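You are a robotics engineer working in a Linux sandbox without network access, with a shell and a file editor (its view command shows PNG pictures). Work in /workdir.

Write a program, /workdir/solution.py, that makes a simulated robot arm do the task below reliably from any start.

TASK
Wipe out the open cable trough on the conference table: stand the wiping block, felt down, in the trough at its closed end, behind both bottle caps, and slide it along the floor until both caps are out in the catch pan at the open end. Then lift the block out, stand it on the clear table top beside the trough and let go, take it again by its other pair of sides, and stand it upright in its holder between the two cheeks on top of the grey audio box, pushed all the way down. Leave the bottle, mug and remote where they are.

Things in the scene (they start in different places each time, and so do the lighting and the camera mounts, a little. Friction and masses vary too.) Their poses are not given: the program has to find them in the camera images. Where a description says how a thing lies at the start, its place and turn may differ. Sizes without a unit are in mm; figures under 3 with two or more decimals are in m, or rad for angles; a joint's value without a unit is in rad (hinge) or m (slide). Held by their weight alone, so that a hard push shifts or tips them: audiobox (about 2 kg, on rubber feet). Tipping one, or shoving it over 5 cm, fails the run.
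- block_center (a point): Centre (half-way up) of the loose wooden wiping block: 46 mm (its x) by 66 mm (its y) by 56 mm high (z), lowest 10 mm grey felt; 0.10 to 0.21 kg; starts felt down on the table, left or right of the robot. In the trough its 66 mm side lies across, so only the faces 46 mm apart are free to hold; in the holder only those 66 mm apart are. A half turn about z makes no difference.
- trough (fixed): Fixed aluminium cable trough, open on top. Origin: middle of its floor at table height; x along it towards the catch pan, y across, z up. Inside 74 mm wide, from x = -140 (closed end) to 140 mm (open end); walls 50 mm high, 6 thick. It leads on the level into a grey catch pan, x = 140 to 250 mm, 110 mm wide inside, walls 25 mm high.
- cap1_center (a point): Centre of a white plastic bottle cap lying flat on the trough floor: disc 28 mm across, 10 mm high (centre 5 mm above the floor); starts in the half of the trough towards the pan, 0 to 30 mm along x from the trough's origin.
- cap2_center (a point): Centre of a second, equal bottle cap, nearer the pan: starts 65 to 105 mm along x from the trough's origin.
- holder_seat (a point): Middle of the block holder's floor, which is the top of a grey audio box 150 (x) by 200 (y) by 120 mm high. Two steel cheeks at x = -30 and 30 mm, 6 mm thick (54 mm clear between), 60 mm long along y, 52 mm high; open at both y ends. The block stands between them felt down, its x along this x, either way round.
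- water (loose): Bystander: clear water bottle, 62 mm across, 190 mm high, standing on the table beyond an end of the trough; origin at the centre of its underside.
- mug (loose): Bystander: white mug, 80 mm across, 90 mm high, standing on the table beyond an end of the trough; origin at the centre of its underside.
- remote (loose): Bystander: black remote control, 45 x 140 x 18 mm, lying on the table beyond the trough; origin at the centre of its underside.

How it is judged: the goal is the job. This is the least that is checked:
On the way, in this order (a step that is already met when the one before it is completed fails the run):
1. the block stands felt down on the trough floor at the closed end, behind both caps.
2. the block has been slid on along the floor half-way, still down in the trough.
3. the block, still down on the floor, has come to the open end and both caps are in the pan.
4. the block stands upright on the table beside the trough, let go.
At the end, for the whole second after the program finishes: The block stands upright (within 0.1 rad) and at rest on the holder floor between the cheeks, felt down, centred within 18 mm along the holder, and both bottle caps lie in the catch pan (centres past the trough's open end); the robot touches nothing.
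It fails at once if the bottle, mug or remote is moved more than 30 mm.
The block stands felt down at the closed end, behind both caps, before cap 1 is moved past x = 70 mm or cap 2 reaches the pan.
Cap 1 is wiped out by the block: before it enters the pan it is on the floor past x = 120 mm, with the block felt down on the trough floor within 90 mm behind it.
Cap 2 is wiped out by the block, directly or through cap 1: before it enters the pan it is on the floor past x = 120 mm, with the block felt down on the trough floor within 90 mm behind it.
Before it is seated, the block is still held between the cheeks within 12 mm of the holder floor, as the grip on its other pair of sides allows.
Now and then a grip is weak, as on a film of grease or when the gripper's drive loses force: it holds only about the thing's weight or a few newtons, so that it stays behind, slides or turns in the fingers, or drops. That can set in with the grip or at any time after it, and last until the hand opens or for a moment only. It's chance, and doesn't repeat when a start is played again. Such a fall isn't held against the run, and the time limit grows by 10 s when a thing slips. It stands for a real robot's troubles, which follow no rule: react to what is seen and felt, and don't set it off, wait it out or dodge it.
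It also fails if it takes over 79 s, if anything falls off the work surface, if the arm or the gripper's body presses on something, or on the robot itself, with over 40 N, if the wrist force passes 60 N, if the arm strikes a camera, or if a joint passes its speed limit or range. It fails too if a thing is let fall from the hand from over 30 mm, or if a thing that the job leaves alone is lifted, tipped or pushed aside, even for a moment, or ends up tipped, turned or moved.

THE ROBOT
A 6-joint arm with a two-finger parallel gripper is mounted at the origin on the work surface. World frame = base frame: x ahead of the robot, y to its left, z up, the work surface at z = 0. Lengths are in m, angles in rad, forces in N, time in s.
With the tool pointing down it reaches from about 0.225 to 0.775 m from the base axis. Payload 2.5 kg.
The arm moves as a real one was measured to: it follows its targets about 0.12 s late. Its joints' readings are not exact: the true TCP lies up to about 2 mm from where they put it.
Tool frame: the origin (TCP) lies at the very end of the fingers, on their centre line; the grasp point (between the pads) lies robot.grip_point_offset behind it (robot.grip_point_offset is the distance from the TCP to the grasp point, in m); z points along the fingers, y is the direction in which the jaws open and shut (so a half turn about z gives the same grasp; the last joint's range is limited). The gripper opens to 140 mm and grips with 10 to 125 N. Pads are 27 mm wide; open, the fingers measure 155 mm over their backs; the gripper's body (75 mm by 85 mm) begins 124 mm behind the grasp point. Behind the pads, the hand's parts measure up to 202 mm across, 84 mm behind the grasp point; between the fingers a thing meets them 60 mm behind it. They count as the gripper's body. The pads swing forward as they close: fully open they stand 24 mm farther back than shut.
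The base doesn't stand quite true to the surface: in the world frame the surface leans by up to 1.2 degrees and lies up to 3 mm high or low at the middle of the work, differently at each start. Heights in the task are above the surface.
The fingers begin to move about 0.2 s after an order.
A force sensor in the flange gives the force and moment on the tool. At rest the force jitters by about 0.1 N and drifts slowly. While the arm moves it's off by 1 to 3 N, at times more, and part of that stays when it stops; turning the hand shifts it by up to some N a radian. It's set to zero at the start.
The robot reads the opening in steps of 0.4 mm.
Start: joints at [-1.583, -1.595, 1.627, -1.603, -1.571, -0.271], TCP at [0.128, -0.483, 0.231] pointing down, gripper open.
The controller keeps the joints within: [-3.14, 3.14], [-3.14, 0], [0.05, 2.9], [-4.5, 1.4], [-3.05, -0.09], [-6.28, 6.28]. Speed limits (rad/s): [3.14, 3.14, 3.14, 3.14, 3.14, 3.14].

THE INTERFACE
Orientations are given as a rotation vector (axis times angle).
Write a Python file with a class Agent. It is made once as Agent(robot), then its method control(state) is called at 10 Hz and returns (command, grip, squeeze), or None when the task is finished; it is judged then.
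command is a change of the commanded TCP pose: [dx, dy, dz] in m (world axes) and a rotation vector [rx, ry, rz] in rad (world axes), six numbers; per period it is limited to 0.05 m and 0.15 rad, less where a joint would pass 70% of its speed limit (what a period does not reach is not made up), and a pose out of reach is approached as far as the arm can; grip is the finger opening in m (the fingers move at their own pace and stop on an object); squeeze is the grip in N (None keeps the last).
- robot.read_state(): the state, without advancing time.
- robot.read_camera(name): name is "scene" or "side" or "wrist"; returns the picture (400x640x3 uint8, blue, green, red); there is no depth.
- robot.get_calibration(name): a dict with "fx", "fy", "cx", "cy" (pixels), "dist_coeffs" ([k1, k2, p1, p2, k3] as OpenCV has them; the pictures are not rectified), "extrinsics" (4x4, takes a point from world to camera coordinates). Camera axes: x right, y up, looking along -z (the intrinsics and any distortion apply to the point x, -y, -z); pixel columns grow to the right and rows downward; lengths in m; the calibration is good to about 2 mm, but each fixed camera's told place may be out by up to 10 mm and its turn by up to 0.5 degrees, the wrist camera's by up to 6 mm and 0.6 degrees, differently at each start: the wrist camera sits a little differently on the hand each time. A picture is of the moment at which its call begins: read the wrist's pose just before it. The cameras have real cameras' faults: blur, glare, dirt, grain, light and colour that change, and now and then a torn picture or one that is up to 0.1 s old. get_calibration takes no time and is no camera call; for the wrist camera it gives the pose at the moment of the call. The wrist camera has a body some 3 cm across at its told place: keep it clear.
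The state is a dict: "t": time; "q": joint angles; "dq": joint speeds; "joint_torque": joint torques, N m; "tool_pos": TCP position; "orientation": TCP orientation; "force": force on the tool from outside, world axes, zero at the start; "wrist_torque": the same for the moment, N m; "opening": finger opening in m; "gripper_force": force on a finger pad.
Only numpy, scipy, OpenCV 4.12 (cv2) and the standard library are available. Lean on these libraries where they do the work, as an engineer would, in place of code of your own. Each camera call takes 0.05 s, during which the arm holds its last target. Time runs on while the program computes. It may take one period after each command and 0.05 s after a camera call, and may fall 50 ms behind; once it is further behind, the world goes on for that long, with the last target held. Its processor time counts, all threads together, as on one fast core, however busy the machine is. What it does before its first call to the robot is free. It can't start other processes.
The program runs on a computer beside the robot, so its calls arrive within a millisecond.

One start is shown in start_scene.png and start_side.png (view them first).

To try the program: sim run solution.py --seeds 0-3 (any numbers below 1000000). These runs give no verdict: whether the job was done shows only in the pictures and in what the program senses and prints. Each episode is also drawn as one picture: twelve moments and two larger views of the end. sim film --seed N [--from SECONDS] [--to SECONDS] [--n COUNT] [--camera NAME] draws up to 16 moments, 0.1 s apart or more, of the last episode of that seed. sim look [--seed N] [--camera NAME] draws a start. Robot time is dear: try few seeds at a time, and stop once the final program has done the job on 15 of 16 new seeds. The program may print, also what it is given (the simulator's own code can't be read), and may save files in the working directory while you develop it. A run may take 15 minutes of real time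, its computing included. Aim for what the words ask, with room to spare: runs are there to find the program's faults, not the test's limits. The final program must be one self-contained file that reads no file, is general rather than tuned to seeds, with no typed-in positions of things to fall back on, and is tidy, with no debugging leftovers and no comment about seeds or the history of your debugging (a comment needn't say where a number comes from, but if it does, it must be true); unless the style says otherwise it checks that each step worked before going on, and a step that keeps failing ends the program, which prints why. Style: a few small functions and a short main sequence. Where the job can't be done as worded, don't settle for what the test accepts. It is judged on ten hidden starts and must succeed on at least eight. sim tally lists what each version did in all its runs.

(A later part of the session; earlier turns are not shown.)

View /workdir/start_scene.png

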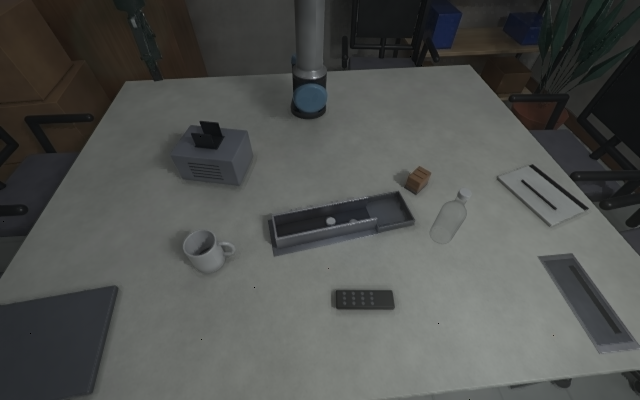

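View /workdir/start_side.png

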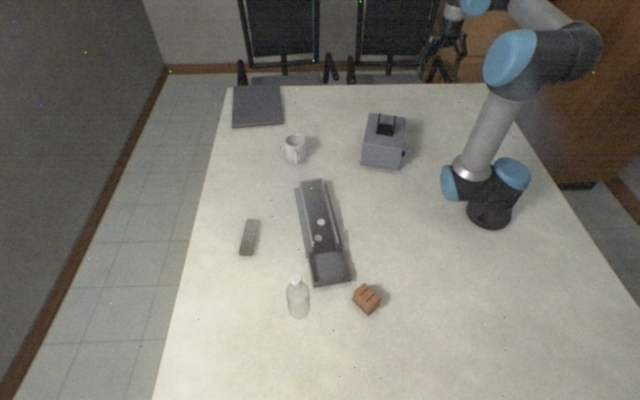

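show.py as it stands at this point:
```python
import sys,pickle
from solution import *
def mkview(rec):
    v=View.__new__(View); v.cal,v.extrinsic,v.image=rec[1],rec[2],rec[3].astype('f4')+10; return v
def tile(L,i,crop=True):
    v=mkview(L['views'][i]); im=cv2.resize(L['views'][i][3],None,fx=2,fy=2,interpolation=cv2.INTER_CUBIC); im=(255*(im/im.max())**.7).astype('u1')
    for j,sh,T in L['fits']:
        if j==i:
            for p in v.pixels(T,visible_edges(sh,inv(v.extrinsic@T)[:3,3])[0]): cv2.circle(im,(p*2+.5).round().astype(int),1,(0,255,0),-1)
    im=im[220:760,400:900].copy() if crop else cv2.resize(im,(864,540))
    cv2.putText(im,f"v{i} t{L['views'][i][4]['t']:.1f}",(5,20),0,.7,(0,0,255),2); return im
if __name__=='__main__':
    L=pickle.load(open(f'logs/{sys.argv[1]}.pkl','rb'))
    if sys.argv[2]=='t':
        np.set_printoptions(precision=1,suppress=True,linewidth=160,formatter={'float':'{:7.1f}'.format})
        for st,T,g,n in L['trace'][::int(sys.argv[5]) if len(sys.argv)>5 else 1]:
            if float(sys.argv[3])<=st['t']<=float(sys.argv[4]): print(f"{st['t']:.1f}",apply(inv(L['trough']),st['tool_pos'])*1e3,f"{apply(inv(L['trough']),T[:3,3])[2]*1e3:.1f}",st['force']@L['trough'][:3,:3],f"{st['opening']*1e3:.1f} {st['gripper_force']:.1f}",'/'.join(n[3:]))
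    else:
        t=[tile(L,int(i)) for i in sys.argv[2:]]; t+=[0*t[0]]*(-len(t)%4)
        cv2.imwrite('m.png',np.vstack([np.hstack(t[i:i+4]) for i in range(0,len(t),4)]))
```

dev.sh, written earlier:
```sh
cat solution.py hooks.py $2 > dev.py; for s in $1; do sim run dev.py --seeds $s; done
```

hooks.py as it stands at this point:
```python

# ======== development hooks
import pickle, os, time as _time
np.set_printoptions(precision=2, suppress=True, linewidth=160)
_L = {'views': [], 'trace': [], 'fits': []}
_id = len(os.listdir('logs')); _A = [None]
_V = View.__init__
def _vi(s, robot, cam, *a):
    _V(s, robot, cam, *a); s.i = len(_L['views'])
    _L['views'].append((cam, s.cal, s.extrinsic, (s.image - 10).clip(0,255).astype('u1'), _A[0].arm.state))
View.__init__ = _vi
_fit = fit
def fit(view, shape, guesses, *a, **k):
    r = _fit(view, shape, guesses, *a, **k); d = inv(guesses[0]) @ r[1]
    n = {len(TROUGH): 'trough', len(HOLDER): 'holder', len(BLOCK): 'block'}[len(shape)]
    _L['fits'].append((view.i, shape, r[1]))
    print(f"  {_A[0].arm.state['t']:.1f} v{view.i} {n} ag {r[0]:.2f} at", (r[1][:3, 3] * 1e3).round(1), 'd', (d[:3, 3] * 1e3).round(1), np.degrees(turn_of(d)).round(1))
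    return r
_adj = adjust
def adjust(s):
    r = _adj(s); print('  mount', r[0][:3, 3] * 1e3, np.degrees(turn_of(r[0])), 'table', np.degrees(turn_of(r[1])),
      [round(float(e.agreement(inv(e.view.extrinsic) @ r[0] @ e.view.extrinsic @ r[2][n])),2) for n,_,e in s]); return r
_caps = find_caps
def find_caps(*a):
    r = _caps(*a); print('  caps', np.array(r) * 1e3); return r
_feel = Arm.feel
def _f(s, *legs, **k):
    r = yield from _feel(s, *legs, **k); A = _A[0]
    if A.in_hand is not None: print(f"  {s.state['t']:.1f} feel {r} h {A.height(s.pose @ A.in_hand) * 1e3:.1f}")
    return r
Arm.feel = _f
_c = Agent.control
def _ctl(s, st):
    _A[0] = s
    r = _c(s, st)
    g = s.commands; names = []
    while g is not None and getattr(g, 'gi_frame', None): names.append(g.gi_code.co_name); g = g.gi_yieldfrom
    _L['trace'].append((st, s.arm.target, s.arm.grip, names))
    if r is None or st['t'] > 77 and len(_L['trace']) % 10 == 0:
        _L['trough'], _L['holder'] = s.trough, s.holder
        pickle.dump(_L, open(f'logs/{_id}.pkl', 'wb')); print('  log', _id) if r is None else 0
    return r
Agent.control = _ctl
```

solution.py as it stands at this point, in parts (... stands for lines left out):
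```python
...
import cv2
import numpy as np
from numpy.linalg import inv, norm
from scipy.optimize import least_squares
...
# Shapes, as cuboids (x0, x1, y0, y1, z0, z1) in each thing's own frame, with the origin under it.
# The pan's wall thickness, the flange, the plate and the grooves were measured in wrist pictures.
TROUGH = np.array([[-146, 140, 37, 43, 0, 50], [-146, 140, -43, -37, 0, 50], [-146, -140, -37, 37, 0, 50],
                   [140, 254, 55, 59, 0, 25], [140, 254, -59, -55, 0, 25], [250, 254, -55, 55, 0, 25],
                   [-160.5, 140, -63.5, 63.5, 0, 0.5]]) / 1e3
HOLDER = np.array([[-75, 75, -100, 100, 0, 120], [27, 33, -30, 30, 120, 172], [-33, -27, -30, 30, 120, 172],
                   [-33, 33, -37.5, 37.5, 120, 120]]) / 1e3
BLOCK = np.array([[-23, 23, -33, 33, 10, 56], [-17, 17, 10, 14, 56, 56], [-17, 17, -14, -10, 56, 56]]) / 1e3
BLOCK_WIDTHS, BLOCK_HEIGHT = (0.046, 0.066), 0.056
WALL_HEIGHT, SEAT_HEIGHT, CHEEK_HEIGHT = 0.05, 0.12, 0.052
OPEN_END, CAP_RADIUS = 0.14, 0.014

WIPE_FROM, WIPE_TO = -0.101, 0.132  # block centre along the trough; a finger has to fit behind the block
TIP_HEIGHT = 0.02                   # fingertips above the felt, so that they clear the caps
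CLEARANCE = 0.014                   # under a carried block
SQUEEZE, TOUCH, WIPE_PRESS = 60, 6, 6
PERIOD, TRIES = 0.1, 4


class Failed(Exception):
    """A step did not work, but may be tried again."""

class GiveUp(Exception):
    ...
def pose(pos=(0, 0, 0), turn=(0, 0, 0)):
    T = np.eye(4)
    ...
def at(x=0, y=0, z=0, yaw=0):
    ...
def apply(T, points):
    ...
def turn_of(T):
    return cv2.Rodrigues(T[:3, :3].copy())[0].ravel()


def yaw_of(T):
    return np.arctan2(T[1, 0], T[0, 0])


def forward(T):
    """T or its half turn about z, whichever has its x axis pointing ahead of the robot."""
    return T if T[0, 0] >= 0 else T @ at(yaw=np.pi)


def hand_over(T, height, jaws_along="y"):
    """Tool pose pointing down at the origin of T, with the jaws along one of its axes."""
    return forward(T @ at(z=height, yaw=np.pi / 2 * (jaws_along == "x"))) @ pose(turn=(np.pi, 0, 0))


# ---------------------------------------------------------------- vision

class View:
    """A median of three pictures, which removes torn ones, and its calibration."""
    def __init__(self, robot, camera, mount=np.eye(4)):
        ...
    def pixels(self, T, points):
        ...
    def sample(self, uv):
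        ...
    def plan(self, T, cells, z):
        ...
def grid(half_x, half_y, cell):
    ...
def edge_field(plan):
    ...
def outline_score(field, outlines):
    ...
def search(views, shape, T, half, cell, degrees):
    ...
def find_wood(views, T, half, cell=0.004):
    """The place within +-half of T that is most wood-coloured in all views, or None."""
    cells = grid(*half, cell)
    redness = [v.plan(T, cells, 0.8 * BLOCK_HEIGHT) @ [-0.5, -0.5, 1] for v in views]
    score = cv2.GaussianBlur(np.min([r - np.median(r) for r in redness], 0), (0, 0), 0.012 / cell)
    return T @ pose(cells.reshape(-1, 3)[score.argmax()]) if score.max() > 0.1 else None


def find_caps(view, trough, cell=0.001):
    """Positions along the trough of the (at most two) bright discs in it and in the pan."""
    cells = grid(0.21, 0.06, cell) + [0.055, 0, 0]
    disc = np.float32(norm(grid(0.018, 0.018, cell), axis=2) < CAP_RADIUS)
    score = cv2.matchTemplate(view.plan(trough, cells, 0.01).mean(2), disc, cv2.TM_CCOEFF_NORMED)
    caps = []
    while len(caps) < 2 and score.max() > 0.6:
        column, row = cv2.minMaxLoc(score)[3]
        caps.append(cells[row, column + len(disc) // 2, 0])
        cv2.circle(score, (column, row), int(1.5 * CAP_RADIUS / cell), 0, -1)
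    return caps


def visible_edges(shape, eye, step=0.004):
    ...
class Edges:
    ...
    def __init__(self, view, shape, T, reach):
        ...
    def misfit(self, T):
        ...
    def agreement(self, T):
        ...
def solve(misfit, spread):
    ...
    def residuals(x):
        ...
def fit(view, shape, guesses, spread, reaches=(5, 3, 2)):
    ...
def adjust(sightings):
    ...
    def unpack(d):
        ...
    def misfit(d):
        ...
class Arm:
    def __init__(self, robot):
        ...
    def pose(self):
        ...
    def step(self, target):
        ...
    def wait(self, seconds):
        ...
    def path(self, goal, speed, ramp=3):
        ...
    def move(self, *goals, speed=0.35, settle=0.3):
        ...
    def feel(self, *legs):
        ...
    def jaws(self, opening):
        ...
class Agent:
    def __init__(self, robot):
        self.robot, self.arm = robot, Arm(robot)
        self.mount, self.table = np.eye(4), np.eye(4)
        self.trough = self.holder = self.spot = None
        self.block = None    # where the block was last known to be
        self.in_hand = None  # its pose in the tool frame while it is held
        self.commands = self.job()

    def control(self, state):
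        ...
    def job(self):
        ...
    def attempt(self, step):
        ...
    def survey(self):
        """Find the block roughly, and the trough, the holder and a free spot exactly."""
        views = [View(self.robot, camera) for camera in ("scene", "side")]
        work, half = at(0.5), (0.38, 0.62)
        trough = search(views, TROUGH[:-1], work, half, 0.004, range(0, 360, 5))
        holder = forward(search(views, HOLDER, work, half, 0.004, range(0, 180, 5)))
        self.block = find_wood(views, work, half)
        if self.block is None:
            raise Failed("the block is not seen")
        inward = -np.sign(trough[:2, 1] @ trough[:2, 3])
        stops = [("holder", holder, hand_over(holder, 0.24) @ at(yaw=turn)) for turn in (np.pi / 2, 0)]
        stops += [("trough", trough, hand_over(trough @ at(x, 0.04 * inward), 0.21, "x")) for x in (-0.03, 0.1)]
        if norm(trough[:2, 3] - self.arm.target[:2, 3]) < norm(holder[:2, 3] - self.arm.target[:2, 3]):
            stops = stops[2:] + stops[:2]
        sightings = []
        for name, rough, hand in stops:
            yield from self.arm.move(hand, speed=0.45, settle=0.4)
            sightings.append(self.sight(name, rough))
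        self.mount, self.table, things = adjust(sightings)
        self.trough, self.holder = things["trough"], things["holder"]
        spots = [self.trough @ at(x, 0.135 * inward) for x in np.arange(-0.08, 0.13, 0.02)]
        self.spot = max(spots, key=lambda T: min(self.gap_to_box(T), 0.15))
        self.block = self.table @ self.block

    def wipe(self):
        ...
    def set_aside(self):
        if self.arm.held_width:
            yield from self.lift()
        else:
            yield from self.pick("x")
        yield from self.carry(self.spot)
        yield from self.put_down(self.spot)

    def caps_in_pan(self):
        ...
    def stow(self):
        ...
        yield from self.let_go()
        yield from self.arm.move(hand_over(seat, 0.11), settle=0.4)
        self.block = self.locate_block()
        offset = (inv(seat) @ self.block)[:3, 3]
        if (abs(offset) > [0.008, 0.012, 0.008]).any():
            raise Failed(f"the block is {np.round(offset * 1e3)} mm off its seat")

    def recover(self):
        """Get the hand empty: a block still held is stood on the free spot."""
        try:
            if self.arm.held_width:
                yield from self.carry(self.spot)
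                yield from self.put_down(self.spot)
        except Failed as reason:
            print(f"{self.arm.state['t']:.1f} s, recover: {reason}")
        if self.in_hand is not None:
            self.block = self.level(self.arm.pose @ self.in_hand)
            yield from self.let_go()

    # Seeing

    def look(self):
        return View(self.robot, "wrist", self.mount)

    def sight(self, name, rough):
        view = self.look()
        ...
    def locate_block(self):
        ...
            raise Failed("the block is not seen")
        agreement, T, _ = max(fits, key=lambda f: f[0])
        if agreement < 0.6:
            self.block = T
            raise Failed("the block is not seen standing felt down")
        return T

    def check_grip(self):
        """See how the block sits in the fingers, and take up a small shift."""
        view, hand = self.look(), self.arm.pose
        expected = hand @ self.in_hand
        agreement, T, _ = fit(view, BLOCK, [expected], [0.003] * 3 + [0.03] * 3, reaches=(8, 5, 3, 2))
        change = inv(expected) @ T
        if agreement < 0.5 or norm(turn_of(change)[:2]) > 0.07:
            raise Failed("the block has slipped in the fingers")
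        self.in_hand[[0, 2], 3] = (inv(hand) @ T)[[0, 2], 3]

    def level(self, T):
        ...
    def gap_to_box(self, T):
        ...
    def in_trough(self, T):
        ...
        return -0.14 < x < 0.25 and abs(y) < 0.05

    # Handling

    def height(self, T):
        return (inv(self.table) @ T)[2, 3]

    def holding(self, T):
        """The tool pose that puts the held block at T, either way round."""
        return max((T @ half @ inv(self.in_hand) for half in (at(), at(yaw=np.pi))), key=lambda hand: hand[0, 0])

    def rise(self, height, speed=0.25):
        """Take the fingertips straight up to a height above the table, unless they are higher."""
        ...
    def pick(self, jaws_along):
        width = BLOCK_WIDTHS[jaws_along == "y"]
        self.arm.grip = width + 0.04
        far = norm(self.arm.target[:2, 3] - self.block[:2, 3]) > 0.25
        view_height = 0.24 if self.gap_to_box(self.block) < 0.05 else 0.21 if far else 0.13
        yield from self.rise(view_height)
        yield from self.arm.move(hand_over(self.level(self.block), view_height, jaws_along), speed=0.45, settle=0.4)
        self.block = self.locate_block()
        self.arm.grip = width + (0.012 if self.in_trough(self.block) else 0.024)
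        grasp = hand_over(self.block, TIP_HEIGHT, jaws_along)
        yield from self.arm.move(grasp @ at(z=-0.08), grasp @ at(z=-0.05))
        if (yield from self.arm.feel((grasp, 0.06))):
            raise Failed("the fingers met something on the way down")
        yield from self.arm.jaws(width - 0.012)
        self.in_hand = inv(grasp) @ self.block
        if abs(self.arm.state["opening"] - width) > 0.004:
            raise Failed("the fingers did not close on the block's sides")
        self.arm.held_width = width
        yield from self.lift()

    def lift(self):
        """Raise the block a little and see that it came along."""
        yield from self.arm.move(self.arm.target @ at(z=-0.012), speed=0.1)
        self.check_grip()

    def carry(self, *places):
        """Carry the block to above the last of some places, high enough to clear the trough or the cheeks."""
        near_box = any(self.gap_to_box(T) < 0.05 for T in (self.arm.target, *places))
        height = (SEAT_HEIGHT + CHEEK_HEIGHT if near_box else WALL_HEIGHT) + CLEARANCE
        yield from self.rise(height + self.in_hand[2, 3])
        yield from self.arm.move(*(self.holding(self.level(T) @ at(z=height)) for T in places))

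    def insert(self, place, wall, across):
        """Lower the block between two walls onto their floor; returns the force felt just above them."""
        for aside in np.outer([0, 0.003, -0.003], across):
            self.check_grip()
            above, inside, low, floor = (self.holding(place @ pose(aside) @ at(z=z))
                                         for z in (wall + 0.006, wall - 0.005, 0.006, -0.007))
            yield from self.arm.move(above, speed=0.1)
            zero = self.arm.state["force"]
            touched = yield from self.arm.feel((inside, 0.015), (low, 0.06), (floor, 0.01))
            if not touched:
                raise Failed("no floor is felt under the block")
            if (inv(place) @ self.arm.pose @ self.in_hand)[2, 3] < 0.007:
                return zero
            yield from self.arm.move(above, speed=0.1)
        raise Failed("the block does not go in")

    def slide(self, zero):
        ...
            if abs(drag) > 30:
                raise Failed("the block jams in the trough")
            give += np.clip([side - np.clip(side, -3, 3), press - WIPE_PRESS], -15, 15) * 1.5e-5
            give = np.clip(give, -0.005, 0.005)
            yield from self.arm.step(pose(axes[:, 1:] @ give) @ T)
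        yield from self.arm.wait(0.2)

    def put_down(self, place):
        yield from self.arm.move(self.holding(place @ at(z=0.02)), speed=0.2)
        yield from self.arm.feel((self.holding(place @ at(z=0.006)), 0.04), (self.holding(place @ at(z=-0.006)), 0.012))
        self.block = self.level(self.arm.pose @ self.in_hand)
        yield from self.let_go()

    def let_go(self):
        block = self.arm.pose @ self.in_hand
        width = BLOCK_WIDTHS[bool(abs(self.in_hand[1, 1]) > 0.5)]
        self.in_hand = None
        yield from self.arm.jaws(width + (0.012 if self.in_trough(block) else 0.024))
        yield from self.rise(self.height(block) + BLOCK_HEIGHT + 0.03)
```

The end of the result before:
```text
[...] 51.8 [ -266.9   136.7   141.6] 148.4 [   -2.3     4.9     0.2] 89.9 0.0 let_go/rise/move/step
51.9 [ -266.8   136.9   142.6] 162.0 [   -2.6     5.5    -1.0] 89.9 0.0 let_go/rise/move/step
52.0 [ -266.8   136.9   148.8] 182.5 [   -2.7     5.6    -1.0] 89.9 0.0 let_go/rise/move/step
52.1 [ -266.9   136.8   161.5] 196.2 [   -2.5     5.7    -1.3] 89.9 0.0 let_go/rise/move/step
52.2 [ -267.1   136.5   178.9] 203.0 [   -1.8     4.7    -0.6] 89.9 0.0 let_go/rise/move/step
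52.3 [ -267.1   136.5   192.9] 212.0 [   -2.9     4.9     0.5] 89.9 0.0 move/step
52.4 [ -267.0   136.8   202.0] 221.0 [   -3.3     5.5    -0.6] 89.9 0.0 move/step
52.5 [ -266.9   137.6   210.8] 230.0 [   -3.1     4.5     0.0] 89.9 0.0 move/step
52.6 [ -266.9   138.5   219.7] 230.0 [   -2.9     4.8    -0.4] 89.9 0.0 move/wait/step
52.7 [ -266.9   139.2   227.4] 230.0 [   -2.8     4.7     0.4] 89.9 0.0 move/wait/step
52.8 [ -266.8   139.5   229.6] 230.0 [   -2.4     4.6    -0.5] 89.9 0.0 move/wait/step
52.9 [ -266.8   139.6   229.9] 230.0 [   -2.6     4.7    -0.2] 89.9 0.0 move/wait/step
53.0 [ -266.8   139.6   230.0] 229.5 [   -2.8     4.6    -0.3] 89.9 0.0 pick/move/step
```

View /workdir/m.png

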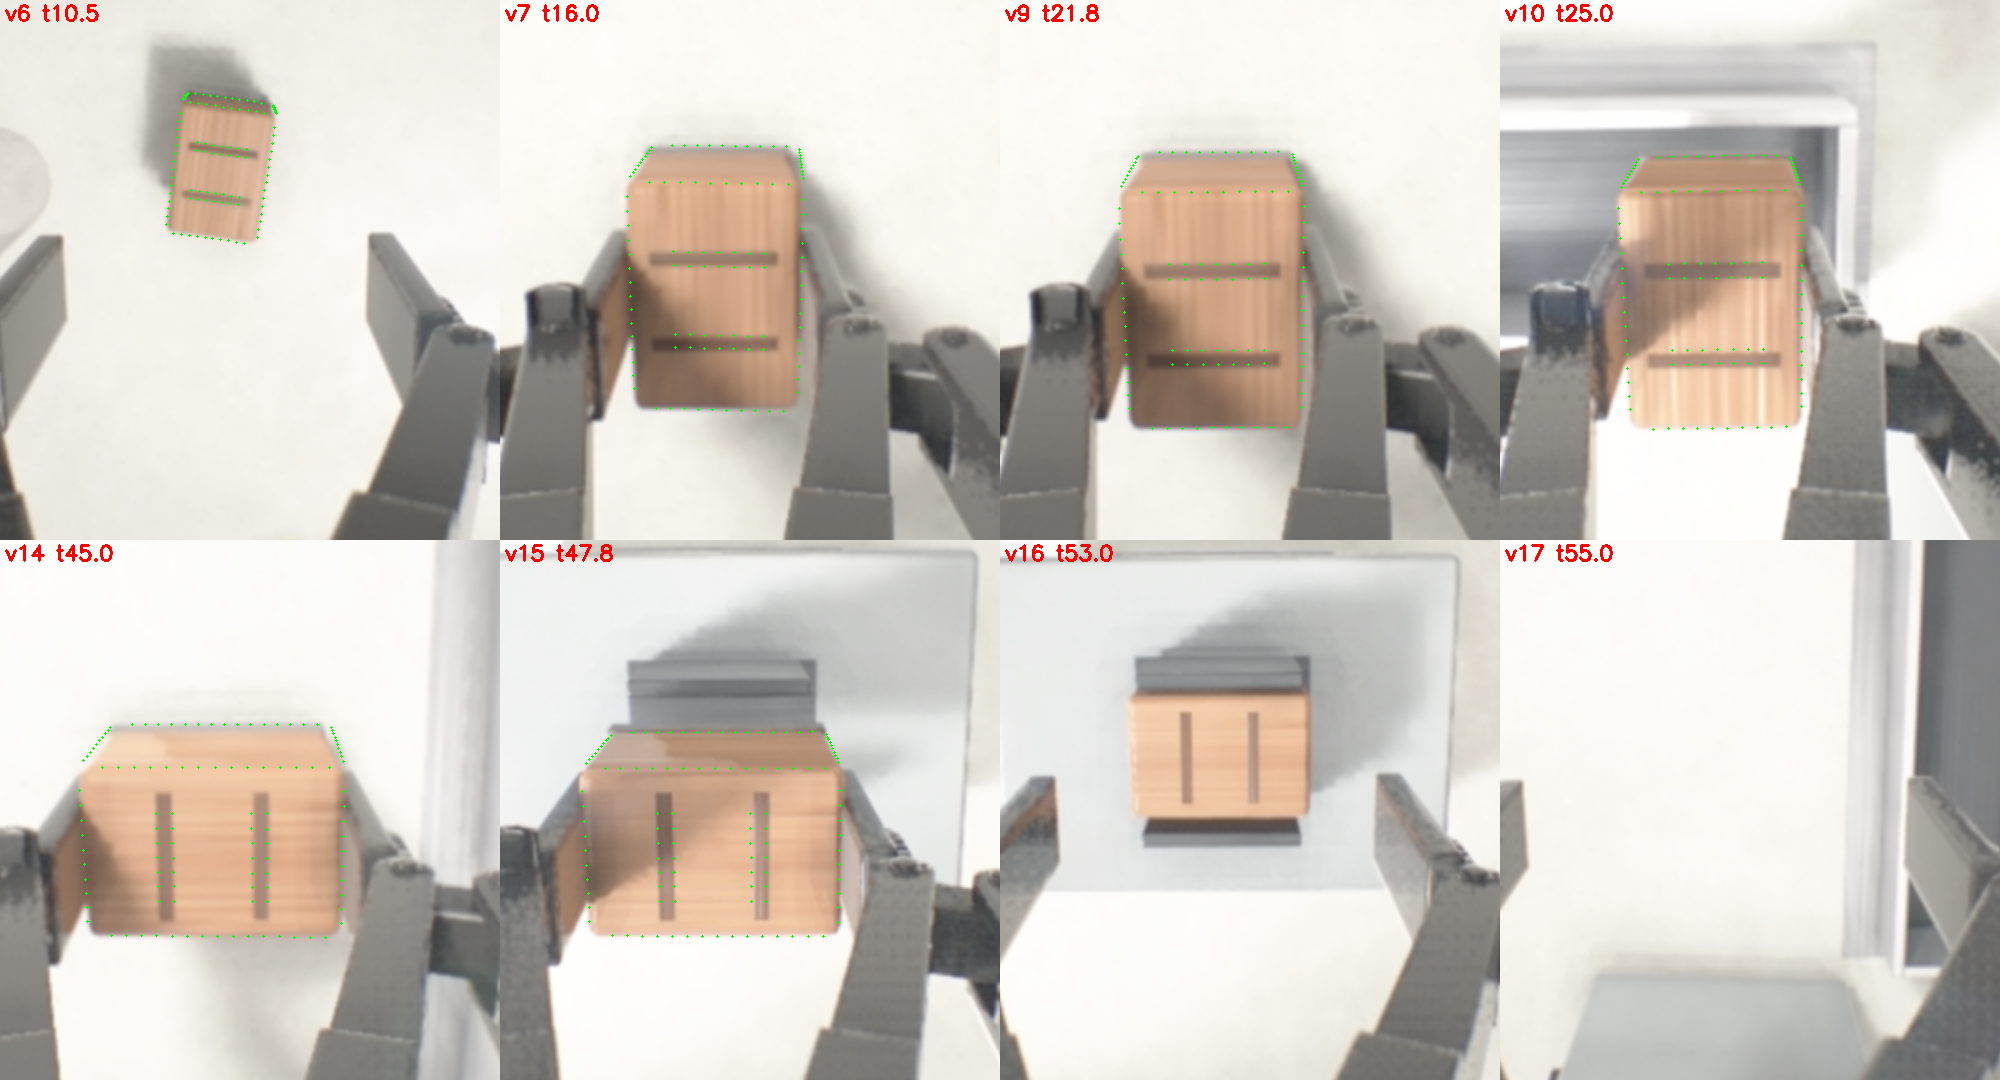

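```bash
cd /workdir; python3 - <<'E'
s=open('solution.py').read()
def rep(a,b):
    global s
    assert s.count(a)==1,(a,s.count(a)); s=s.replace(a,b)
rep('''BLOCK = np.array([[-23, 23, -33, 33, 10, 56], [-17, 17, 10, 14, 56, 56], [-17, 17, -14, -10, 56, 56]]) / 1e3''',
'''BLOCK = np.array([[-23, 23, -33, 33, 10, 56], [-23, 23, -33, 33, 0.5, 10],
                  [-17.5, 17.5, 10.5, 13.5, 56, 56], [-17.5, 17.5, -13.5, -10.5, 56, 56]]) / 1e3''')
open('solution.py','w').write(s)
E
cat > t3.py <<'E'
from show import *
np.set_printoptions(precision=1,suppress=True,linewidth=160)
L=pickle.load(open('logs/0.pkl','rb'))
top=BLOCK-[0,0,0,0,.056,.056]
ims=[]
for i,sh,T in L['fits']:
    if i in (7,9,10,11,14,15):
        v=mkview(L['views'][i]); st=L['views'][i][4]; H=pose(st['tool_pos'],st['orientation'])
        G=inv(H)@T; yaw=np.round(yaw_of(G)/(np.pi/2))*np.pi/2
        G0=at(0,0,.02,yaw)@pose(turn=(np.pi,0,0))
        for name,S in (('felt',BLOCK),('nofelt',BLOCK[[0,2,3]])):
            a,T2,e=fit(v,S,[H@G0],[.003]*3+[.03]*3,reaches=(8,5,3,2))
            G2=inv(H)@T2
            print(i,name,round(a,2),apply(G2,[0,0,.056])*1e3,np.degrees(turn_of(G2@inv(G0))))
        im=L['views'][i][3][170:240,235:405]; ims.append(cv2.resize(im,None,fx=5,fy=5,interpolation=cv2.INTER_CUBIC))
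cv2.imwrite('m.png',np.vstack([np.hstack(ims[i:i+2]) for i in (0,2,4)]))
E
python3 t3.py
```

View /workdir/m.png

```text
7 felt 0.6 [ -0.1   0.6 -27.1] [-2.3  1.9  1.2]
7 nofelt 0.62 [ -0.2   0.7 -26.7] [-1.8  2.1  1.6]
9 felt 0.67 [ -2.4   0.4 -30.8] [-0.6  0.8 -0.6]
9 nofelt 0.72 [ -1.9   0.6 -32.6] [0.9 3.1 0.1]
10 felt 0.81 [ -2.    0.4 -31.4] [ 0.2  1.4 -0.5]
10 nofelt 0.78 [ -2.    0.4 -31.3] [ 0.4  1.3 -0.4]
11 felt 0.6 [ -0.2   0.6 -35.9] [-1.6 -2.1 -0. ]
11 nofelt 0.63 [ -0.3   0.5 -35.7] [-1.6 -2.  -0.1]
14 felt 0.62 [ -0.3   0.6 -35.6] [-1.6  1.8  0. ]
14 nofelt 0.68 [ -0.3   0.6 -35.6] [-1.6  1.8  0. ]
15 felt 0.74 [ -2.9   0.7 -30. ] [-0.1 -0.   0.3]
15 nofelt 0.83 [ -2.9   0.7 -30. ] [0.  0.2 0.2]
```

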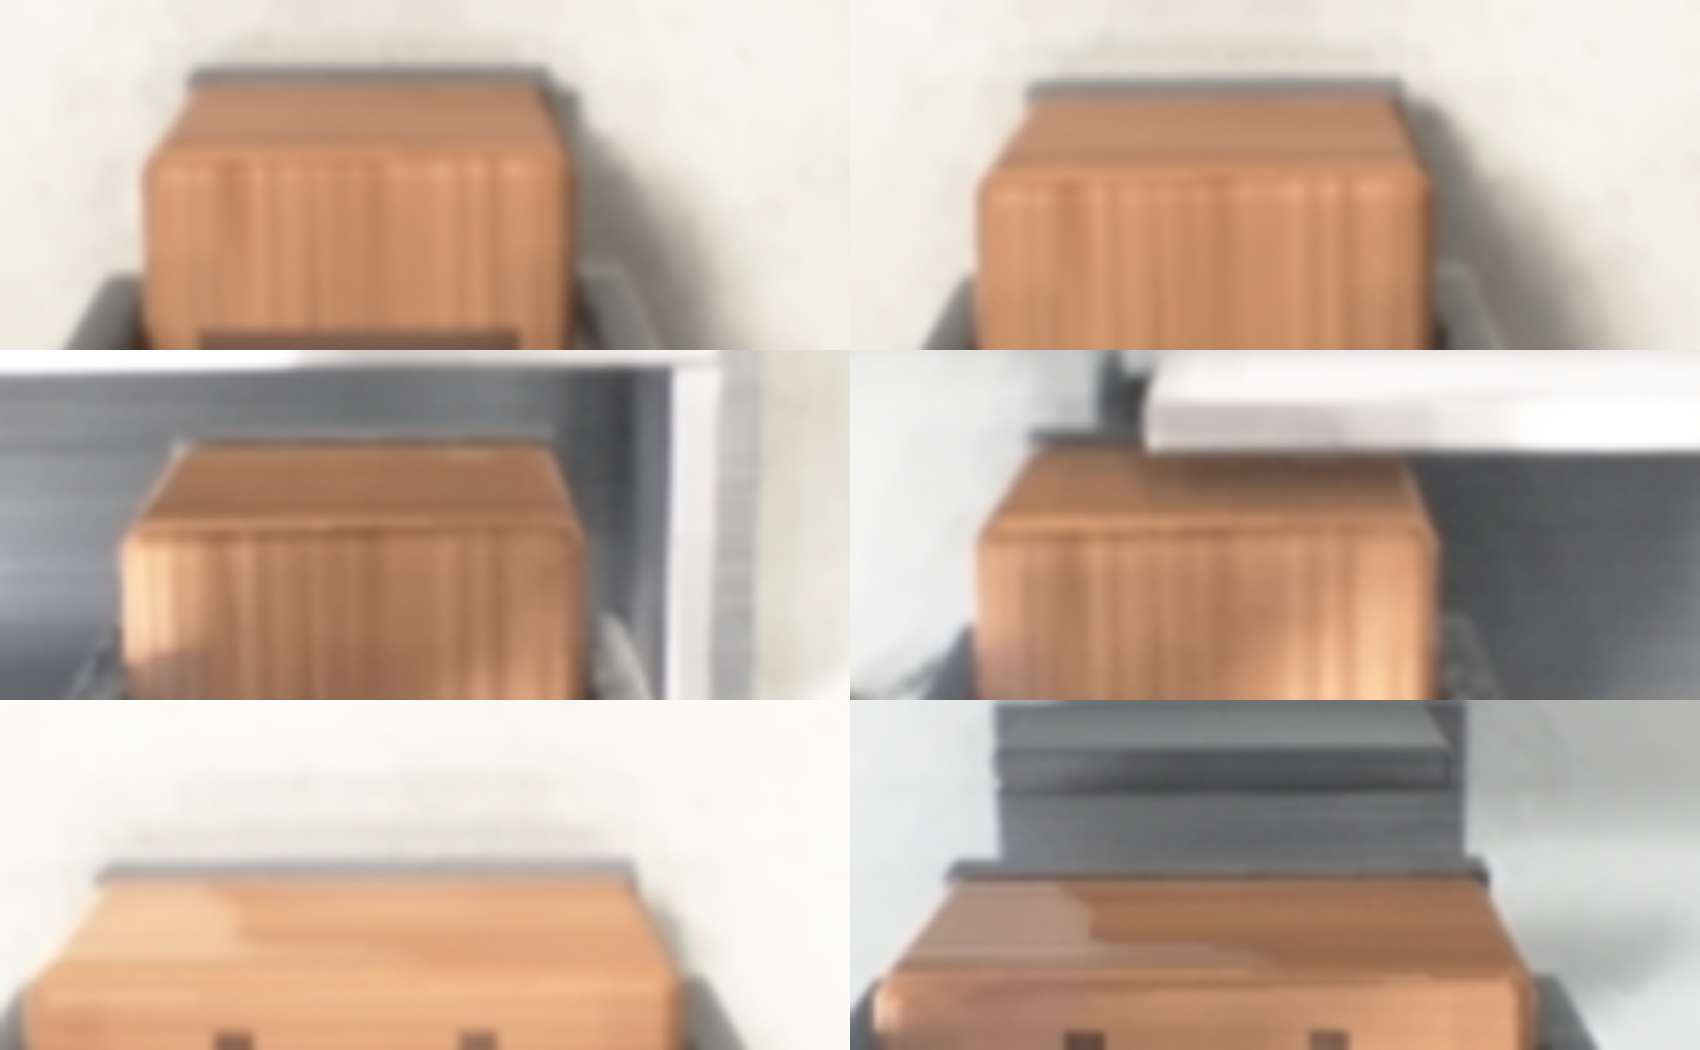

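```bash
cd /workdir; cat > ed.py <<'E'
class Ed:
    def __init__(s,f='solution.py'): s.f=f; s.s=open(f).read()
    def rep(s,a,b):
        assert s.s.count(a)==1,(a,s.s.count(a)); s.s=s.s.replace(a,b)
    def between(s,a,b,new):
        i=s.s.index(a); j=s.s.index(b,i) if b else len(s.s); s.s=s.s[:i]+new+s.s[j:]
    def save(s): open(s.f,'w').write(s.s)
E
python3 - <<'E'
from ed import Ed
e=Ed()
e.between("BLOCK = np.array(","BLOCK_WIDTHS",'''BLOCK = np.array([[-22.5, 22.5, -32.5, 32.5, 10, 56],  # the wooden part, less its rounded edges
                  [-17.5, 17.5, 10.5, 13.5, 56, 56], [-17.5, 17.5, -13.5, -10.5, 56, 56]]) / 1e3
''')
e.rep("SQUEEZE, TOUCH, WIPE_PRESS = 60, 6, 6","SQUEEZE, TOUCH, WIPE_PRESS = 35, 5, 6\nCREEP = 0.01                        # speed at which contacts are made")
e.rep('''def forward(T):
    """T or its half turn about z, whichever has its x axis pointing ahead of the robot."""
    return T if T[0, 0] >= 0 else T @ at(yaw=np.pi)


def hand_over(T, height, jaws_along="y"):
    """Tool pose pointing down at the origin of T, with the jaws along one of its axes."""
    return forward(T @ at(z=height, yaw=np.pi / 2 * (jaws_along == "x"))) @ pose(turn=(np.pi, 0, 0))
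''','''def forward(T):
    """T or its half turn about z, whichever has its x axis pointing ahead of the robot."""
    return T if T[0, 0] >= 0 else T @ at(yaw=np.pi)


def hand_over(T, height, jaws_along="y"):
    """Tool pose pointing down at the origin of T, with the jaws along one of its axes."""
    return forward(T @ at(z=height, yaw=np.pi / 2 * (jaws_along == "x"))) @ pose(turn=(np.pi, 0, 0))
''')
e.rep("[-0.5, -0.5, 1] for v","WOODINESS for v")
e.rep("OPEN_END, CAP_RADIUS = 0.14, 0.014\n","OPEN_END, CAP_RADIUS = 0.14, 0.014\nWOODINESS = [-0.5, -0.5, 1]  # weights on log blue, green and red\n")
e.rep('''def find_caps(''','''def wood_rows(view, block):
    """First and last picture row of the wood, down the middle of a block held in the fingers."""
    column, row = view.pixels(block, [0, 0, BLOCK_HEIGHT]).astype(int)
    strip = np.log(view.image[:, column - 15:column + 15].mean(1)) @ WOODINESS
    wood, grey = np.percentile(strip[row - 30:row + 30], 70), np.median(strip[:row - 100])
    inside = np.float32(strip > (wood + grey) / 2)[None]
    inside = cv2.morphologyEx(inside, cv2.MORPH_CLOSE, np.ones((1, 21)))[0]
    outside = np.r_[0, np.flatnonzero(inside == 0), len(strip)]
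    return np.array([outside[outside <= row].max(), outside[outside >= row].min()], float)


def find_caps(''')
e.rep("        self.in_hand = None  # its pose in the tool frame while it is held\n","        self.in_hand = None  # its pose in the tool frame while it is held\n        self.rows = None     # and where its edges lay in the wrist picture when it was gripped\n")
e.rep('''        self.spot = max(spots, key=lambda T: min(self.gap_to_box(T), 0.15))
        self.block = self.table @ self.block
''','''        self.spot = max(spots, key=lambda T: min(self.gap_to_box(T), 0.15))
        self.block = self.table @ self.block @ at(yaw=yaw_of(self.trough))
''')
e.rep('''        yield from self.carry(self.spot)
        yield from self.put_down(self.spot)

    def caps''','''        place = self.spot @ at(yaw=np.pi / 4)  # splits the quarter turn between the two grips
        yield from self.carry(place)
        yield from self.arm.move(self.holding(place @ at(z=0.02)), speed=0.2)
        yield from self.put_down()

    def caps''')
e.between("    def recover(self)","    # Seeing",'''    def recover(self):
        """Get the hand empty: a block still held is stood back where it is if low, or else on the free spot."""
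        try:
            if self.arm.held_width:
                if self.hover() > 0.03:
                    yield from self.carry(self.spot, spare=0.025)
                    yield from self.arm.move(self.holding(self.spot @ at(z=0.035)), speed=0.2)
                yield from self.put_down()
        except Failed as reason:
            print(f"{self.arm.state['t']:.1f} s, recover: {reason}")
        if self.in_hand is not None:
            yield from self.let_go()

''')
e.between("    def check_grip","    def level",'''    def check_grip(self, between_walls=False):
        """Fail unless the block sits in the fingers as it did. Walls hide its near edge, which shows a turn."""
        shift = abs(wood_rows(self.look(), self.arm.pose @ self.in_hand) - self.rows)
        if (shift[between_walls:] > 3).any():
            raise Failed("the block has slipped in the fingers")
        if self.arm.state["gripper_force"] < SQUEEZE / 2:
            raise Failed("the grip is weak")

''')
e.rep('''    def holding(self, T):''','''    def hover(self):
        """Height of the held block above the table or the box under it."""
        block = self.arm.pose @ self.in_hand
        return self.height(block) - SEAT_HEIGHT * (self.gap_to_box(block) == 0)

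    def holding(self, T):''')
e.rep('''        grasp = hand_over(self.block, TIP_HEIGHT, jaws_along)
        yield from self.arm.move(grasp @ at(z=-0.08), grasp @ at(z=-0.05))
        if (yield from self.arm.feel((grasp, 0.06))):''','''        grasp = hand_over(self.block, TIP_HEIGHT, jaws_along)
        if grasp[:3, 0] @ self.arm.target[:3, 0] < 0:
            grasp = grasp @ at(yaw=np.pi)
        yield from self.arm.move(grasp @ at(z=-0.05))
        if (yield from self.arm.feel((grasp, 0.05))):''')
e.rep('''        self.arm.held_width = width
''','''        self.arm.held_width = width
        self.rows = wood_rows(self.look(), self.block)
        if self.in_trough(self.block) or self.gap_to_box(self.block) == 0:
            self.rows[0] = np.nan
''')
e.rep('''speed=0.1)
        self.check_grip()

    def carry(self, *places):''','''speed=0.1)
        self.check_grip(between_walls=True)

    def carry(self, *places, spare=0):''')
e.rep("WALL_HEIGHT) + CLEARANCE\n","WALL_HEIGHT) + CLEARANCE + spare\n")
e.rep("(wall + 0.006, wall - 0.005, 0.006, -0.007))","(wall + 0.005, wall - 0.005, 0.005, -0.007))")
e.rep("(inside, 0.015), (low, 0.06), (floor, 0.01)","(inside, CREEP), (low, 0.05), (floor, CREEP)")
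e.rep("* 1.5e-5","* 2.5e-5")
e.between("    def put_down","        width = BLOCK_WIDTHS[bool",'''    def put_down(self):
        yield from self.arm.feel((self.arm.target @ at(z=self.hover() + 0.006), CREEP))
        yield from self.let_go()

    def let_go(self):
        block = self.arm.pose @ self.in_hand
        self.block = self.level(block)
''')
e.save()
h=Ed('hooks.py')
h.rep("n = {len(TROUGH): 'trough', len(HOLDER): 'holder', len(BLOCK): 'block'}[len(shape)]","n = 'trough' if shape is TROUGH else 'holder' if shape is HOLDER else 'block'")
h.rep("_feel = Arm","""_rows = wood_rows
def wood_rows(v, b):
    r = _rows(v, b); print(f"  {_A[0].arm.state['t']:.1f} v{v.i} rows", r); return r
_feel = Arm""")
h.rep("    g = s.commands;","""    weak = bool(s.arm.held_width) and st['gripper_force'] < SQUEEZE * .7
    if weak != _L.get('weak', False): print(f"  {st['t']:.1f} weak={weak} {st['gripper_force']:.1f}")
    _L['weak'] = weak
    g = s.commands;""")
h.save()
E
sh dev.sh "0 1 2 3"
```

```text
seed 0: ran (46.78 s, 2.33 s of it while the program computed)
  peaks (forces smoothed over 0.04 s; joint_speed as a share of its limit): {'wrist_N': 11.17, 'joint_speed': 0.63}
  printed:
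      2.9 v2 holder ag 0.88 at [ 445.4 -320.5   -0.6] d [ 1.9 -0.7 -0.6] [-0.2 -0.5 -0.5]
      5.1 v3 holder ag 0.84 at [ 440.4 -322.3   -1.4] d [ 0.3  2.6 -1.4] [ 1.  -0.5 -0.5]
      6.6 v4 trough ag 0.80 at [619.8 -81.7   2.5] d [-6.5  0.6  2.5] [ 0.1 -0.7  0.2]
      8.0 v5 trough ag 0.95 at [620.9 -80.8   2.6] d [-0.9 -0.4  2.6] [ 0.2 -1.3  0.2]
      mount [1.02 4.23 0.24] [-0.08 -0.11 -0.46] table [ 0.85 -0.28  0.  ] [0.84, 0.83, 0.74, 0.94]
      10.2 v6 block ag 0.79 at [517.7 349.9   7.5] d [ 1.1 -0.7 -0.5] [-0.   0.   1.7]
      13.9 v7 rows [184. 320.]
      14.7 v8 rows [184. 320.]
      17.8 v9 rows [184. 320.]
      21.0 feel True h 1.2
      26.0 v10 rows [188. 319.]
      30.8 feel True h 1.0
      caps [170. 198.]
      34.5 v12 block ag 0.85 at [492.1 -58.7   2. ] d [-0.4 -0.2  0.1] [-0.  -0.  -1.1]
      37.2 v13 rows [201. 303.]
      38.0 v14 rows [201. 303.]
      40.4 v15 rows [201. 304.]
      43.5 feel True h 121.9
      45.2 v16 block ag 0.57 at [ 422.  -327.5   -2.5] d [ 0.2 -1.5 -0. ] [0.  0.  0.4]
      45.2 v16 block ag 0.79 at [ 444.9 -325.1  118.3] d [ 1.  -0.5  0.6] [-0.   0.  -0.4]
    Done: both caps are in the pan and the block is seated.
      log 1
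seed 0 drawn, picture: /workdir/pics/film_25_0.png
1 run
seed 1: stopped at 89.00 s: out of time (89.0 s, 2.19 s of it while the program computed)
  peaks (forces smoothed over 0.04 s; joint_speed as a share of its limit): {'wrist_N': 17.0, 'joint_speed': 0.5}
  printed:
      3.8 v2 trough ag 0.87 at [695.5  71.3  -0.7] d [-0.7  0.5 -0.7] [ 0.9 -0.6  0.4]
      5.2 v3 trough ag 0.86 at [696.5  72.   -0.7] d [-0.2  0.9 -0.7] [ 0.9 -0.1  0.4]
      7.7 v4 holder ag 0.86 at [492.2 339.4  -0.5] d [-2.3 -0.1 -0.5] [-0.2  1.1  0. ]
      9.9 v5 holder ag 0.84 at [485.6 340.3   0.1] d [0.1 0.8 0.1] [0.2 0.2 0.1]
      mount [-2.33  3.82  0.32] [-0.03 -0.32 -0.51] table [-0.41  0.63  0.  ] [0.84, 0.85, 0.79, 0.83]
      12.5 v6 block ag 0.89 at [ 389.  -398.9    6.2] d [0.5 0.3 0.1] [-0.   0.  -0.4]
      15.6 v7 rows [195. 319.]
      15.9 weak=True 12.7
      16.5 v8 rows [191. 308.]
    16.5 s, wipe: the block has slipped in the fingers
      18.7 feel False h -5.8
      18.7 weak=False 12.8
      20.8 v9 block ag 0.83 at [ 389.3 -399.     5.4] d [ 0.2 -0.1 -0.7] [-0.   0.  -0.4]
      23.4 v10 rows [199. 320.]
      24.2 v11 rows [192. 320.]
      27.2 v12 rows [187. 321.]
    27.2 s, wipe: the block has slipped in the fingers
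      33.1 feel True h 0.5
      35.2 v13 block ag 0.88 at [580.7 -32.4   1.1] d [-0.8  0.2 -0.3] [0.  0.  0.2]
      37.9 v14 rows [187. 322.]
      38.7 v15 rows [188. 322.]
      40.6 v16 rows [187. 322.]
      44.0 feel True h -0.6
      49.0 v17 rows [199. 322.]
      54.1 feel True h -0.2
      caps [170. 170.]
      57.8 v19 block ag 0.72 at [580.5 -33.2   0.8] d [ 0.5 -0.1 -0.6] [ 0.   0.  -0.1]
      60.4 v20 rows [218. 303.]
      61.2 v21 rows [218. 303.]
      63.9 v22 rows [204. 304.]
    63.9 s, stow: the block has slipped in the fingers
      71.2 feel True h -0.4
      73.3 v23 block ag 0.85 at [581.1 -33.6   1.3] d [-0.4  0.4 -0.1] [ 0.   0.  -0.2]
      75.9 v24 rows [219. 304.]
      76.7 v25 rows [218. 304.]
      79.4 v26 rows [205. 305.]
    79.4 s, stow: the block has slipped in the fingers
      86.6 feel True h 0.1
      88.7 v27 block ag 0.83 at [580.4 -30.7   1.2] d [ 1.4  0.5 -0.1] [0.  0.  0.2]
seed 1 drawn, picture: /workdir/pics/film_26_1.png
1 run
seed 2: ran (61.6 s, 2.35 s of it while the program computed)
  peaks (forces smoothed over 0.04 s; joint_speed as a share of its limit): {'wrist_N': 11.25, 'joint_speed': 0.6}
  printed:
      3.0 v2 holder ag 0.86 at [ 434.1 -331.4   -9.9] d [ 1.7  2.5 -9.9] [ 0.5 -0.3  1.7]
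      5.2 v3 holder ag 0.76 at [ 430.9 -339.4   -9.9] d [-3.6  2.2 -9.9] [ 0.3 -0.3 -0.3]
      6.9 v4 trough ag 0.92 at [638.6  -9.1  -2.1] d [-1.1  0.2 -2.1] [-0.1 -1.3  0.1]
      8.3 v5 trough ag 0.96 at [638.4  -9.1  -1.3] d [-1.1  0.4 -1.3] [-0.  -1.2  0.1]
      mount [0.98 4.25 1.56] [-0.15  0.12  0.12] table [ 1.19 -0.42  0.  ] [0.86, 0.75, 0.92, 0.96]
      10.2 v6 block ag 0.85 at [431.2 388.9   5.8] d [-0.3  0.2  0.1] [0.  0.  0.5]
      13.8 v7 rows [190. 323.]
      14.6 v8 rows [190. 323.]
      17.8 v9 rows [188. 322.]
      20.8 feel True h 3.2
      25.8 v10 rows [191. 323.]
      30.5 feel True h 3.1
      caps [170. 170.]
      34.2 v12 block ag 0.85 at [499.5 -69.5  -3.5] d [ 0.1 -0.2 -0.2] [ 0.  -0.   0.1]
      36.8 v13 rows [215. 307.]
      37.6 v14 rows [215. 307.]
      40.0 v15 rows [206. 306.]
    40.0 s, stow: the block has slipped in the fingers
      47.1 feel True h 0.1
      49.2 v16 block ag 0.89 at [500.1 -69.1  -3.1] d [0.5 0.4 0.2] [ 0.   0.  -0.4]
      51.8 v17 rows [205. 306.]
      52.6 v18 rows [205. 306.]
      55.3 v19 rows [206. 305.]
      58.3 feel True h 123.0
      60.0 v20 block ag 0.28 at [ 445.6 -310.2   -8.6] d [ 0.4 -2.   0.1] [-0.   0.  -1.3]
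      60.0 v20 block ag 0.76 at [ 435.4 -337.9  110.9] d [-0.6 -0.3  0.2] [-0.  -0.   0.2]
    Done: both caps are in the pan and the block is seated.
      log 3
seed 2 drawn, picture: /workdir/pics/film_27_2.png
1 run
seed 3: stopped at 79.00 s: out of time (79.0 s, 2.22 s of it while the program computed)
  peaks (forces smoothed over 0.04 s; joint_speed as a share of its limit): {'wrist_N': 20.09, 'joint_speed': 0.6}
  printed:
      3.4 v2 trough ag 0.94 at [ 629.5 -142.9    0.3] d [ 0.1 -0.5  0.3] [-1.1 -0.9 -0.1]
      4.8 v3 trough ag 0.96 at [ 630.1 -142.5   -0.3] d [ 0.5 -1.1 -0.3] [-1.3 -0.7 -0.1]
      7.0 v4 holder ag 0.84 at [446.9 341.   -3.1] d [ 3.8  0.5 -3.1] [ 0.1 -1.9 -0.9]
      9.2 v5 holder ag 0.84 at [442.8 339.8  -2.9] d [ 1.   0.5 -2.9] [ 0.5 -0.9 -0.8]
      mount [2.17 0.46 0.32] [-0.16 -0.47 -0.34] table [ 0.1  -1.29  0.  ] [0.93, 0.95, 0.83, 0.82]
      11.6 v6 block ag 0.79 at [ 457.6 -339.2   -3.2] d [0.1 0.2 0.4] [ 0.   0.  -0.6]
      15.3 v7 rows [187. 314.]
      16.1 v8 rows [187. 314.]
      19.1 v9 rows [187. 312.]
      22.4 feel True h 0.7
      27.4 v10 rows [184. 313.]
      32.4 feel True h 0.8
      caps [170. 170.]
      36.1 v12 block ag 0.84 at [ 500.6 -229.1   -2.8] d [-1.1 -0.4 -0.4] [ 0.  -0.  -0.6]
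      38.8 v13 rows [214. 300.]
      39.6 v14 rows [214. 300.]
      42.9 v15 rows [201. 301.]
    42.9 s, stow: the block has slipped in the fingers
      50.7 feel True h -0.2
      52.8 v16 block ag 0.84 at [ 499.6 -227.9   -3.1] d [-0.2  0.3 -0.6] [ 0.  -0.   0.5]
      55.4 v17 rows [213. 299.]
      56.2 v18 rows [213. 299.]
      59.5 v19 rows [200. 300.]
    59.5 s, stow: the block has slipped in the fingers
      67.3 feel True h -0.5
      69.4 v20 block ag 0.90 at [ 499.6 -228.3   -2.9] d [ 0.8  0.2 -0.4] [ 0.  -0.  -0.2]
      72.0 v21 rows [213. 299.]
      72.8 v22 rows [213. 299.]
      76.1 v23 rows [200. 300.]
    76.1 s, stow: the block has slipped in the fingers
seed 3 drawn, picture: /workdir/pics/film_28_3.png
1 run
```

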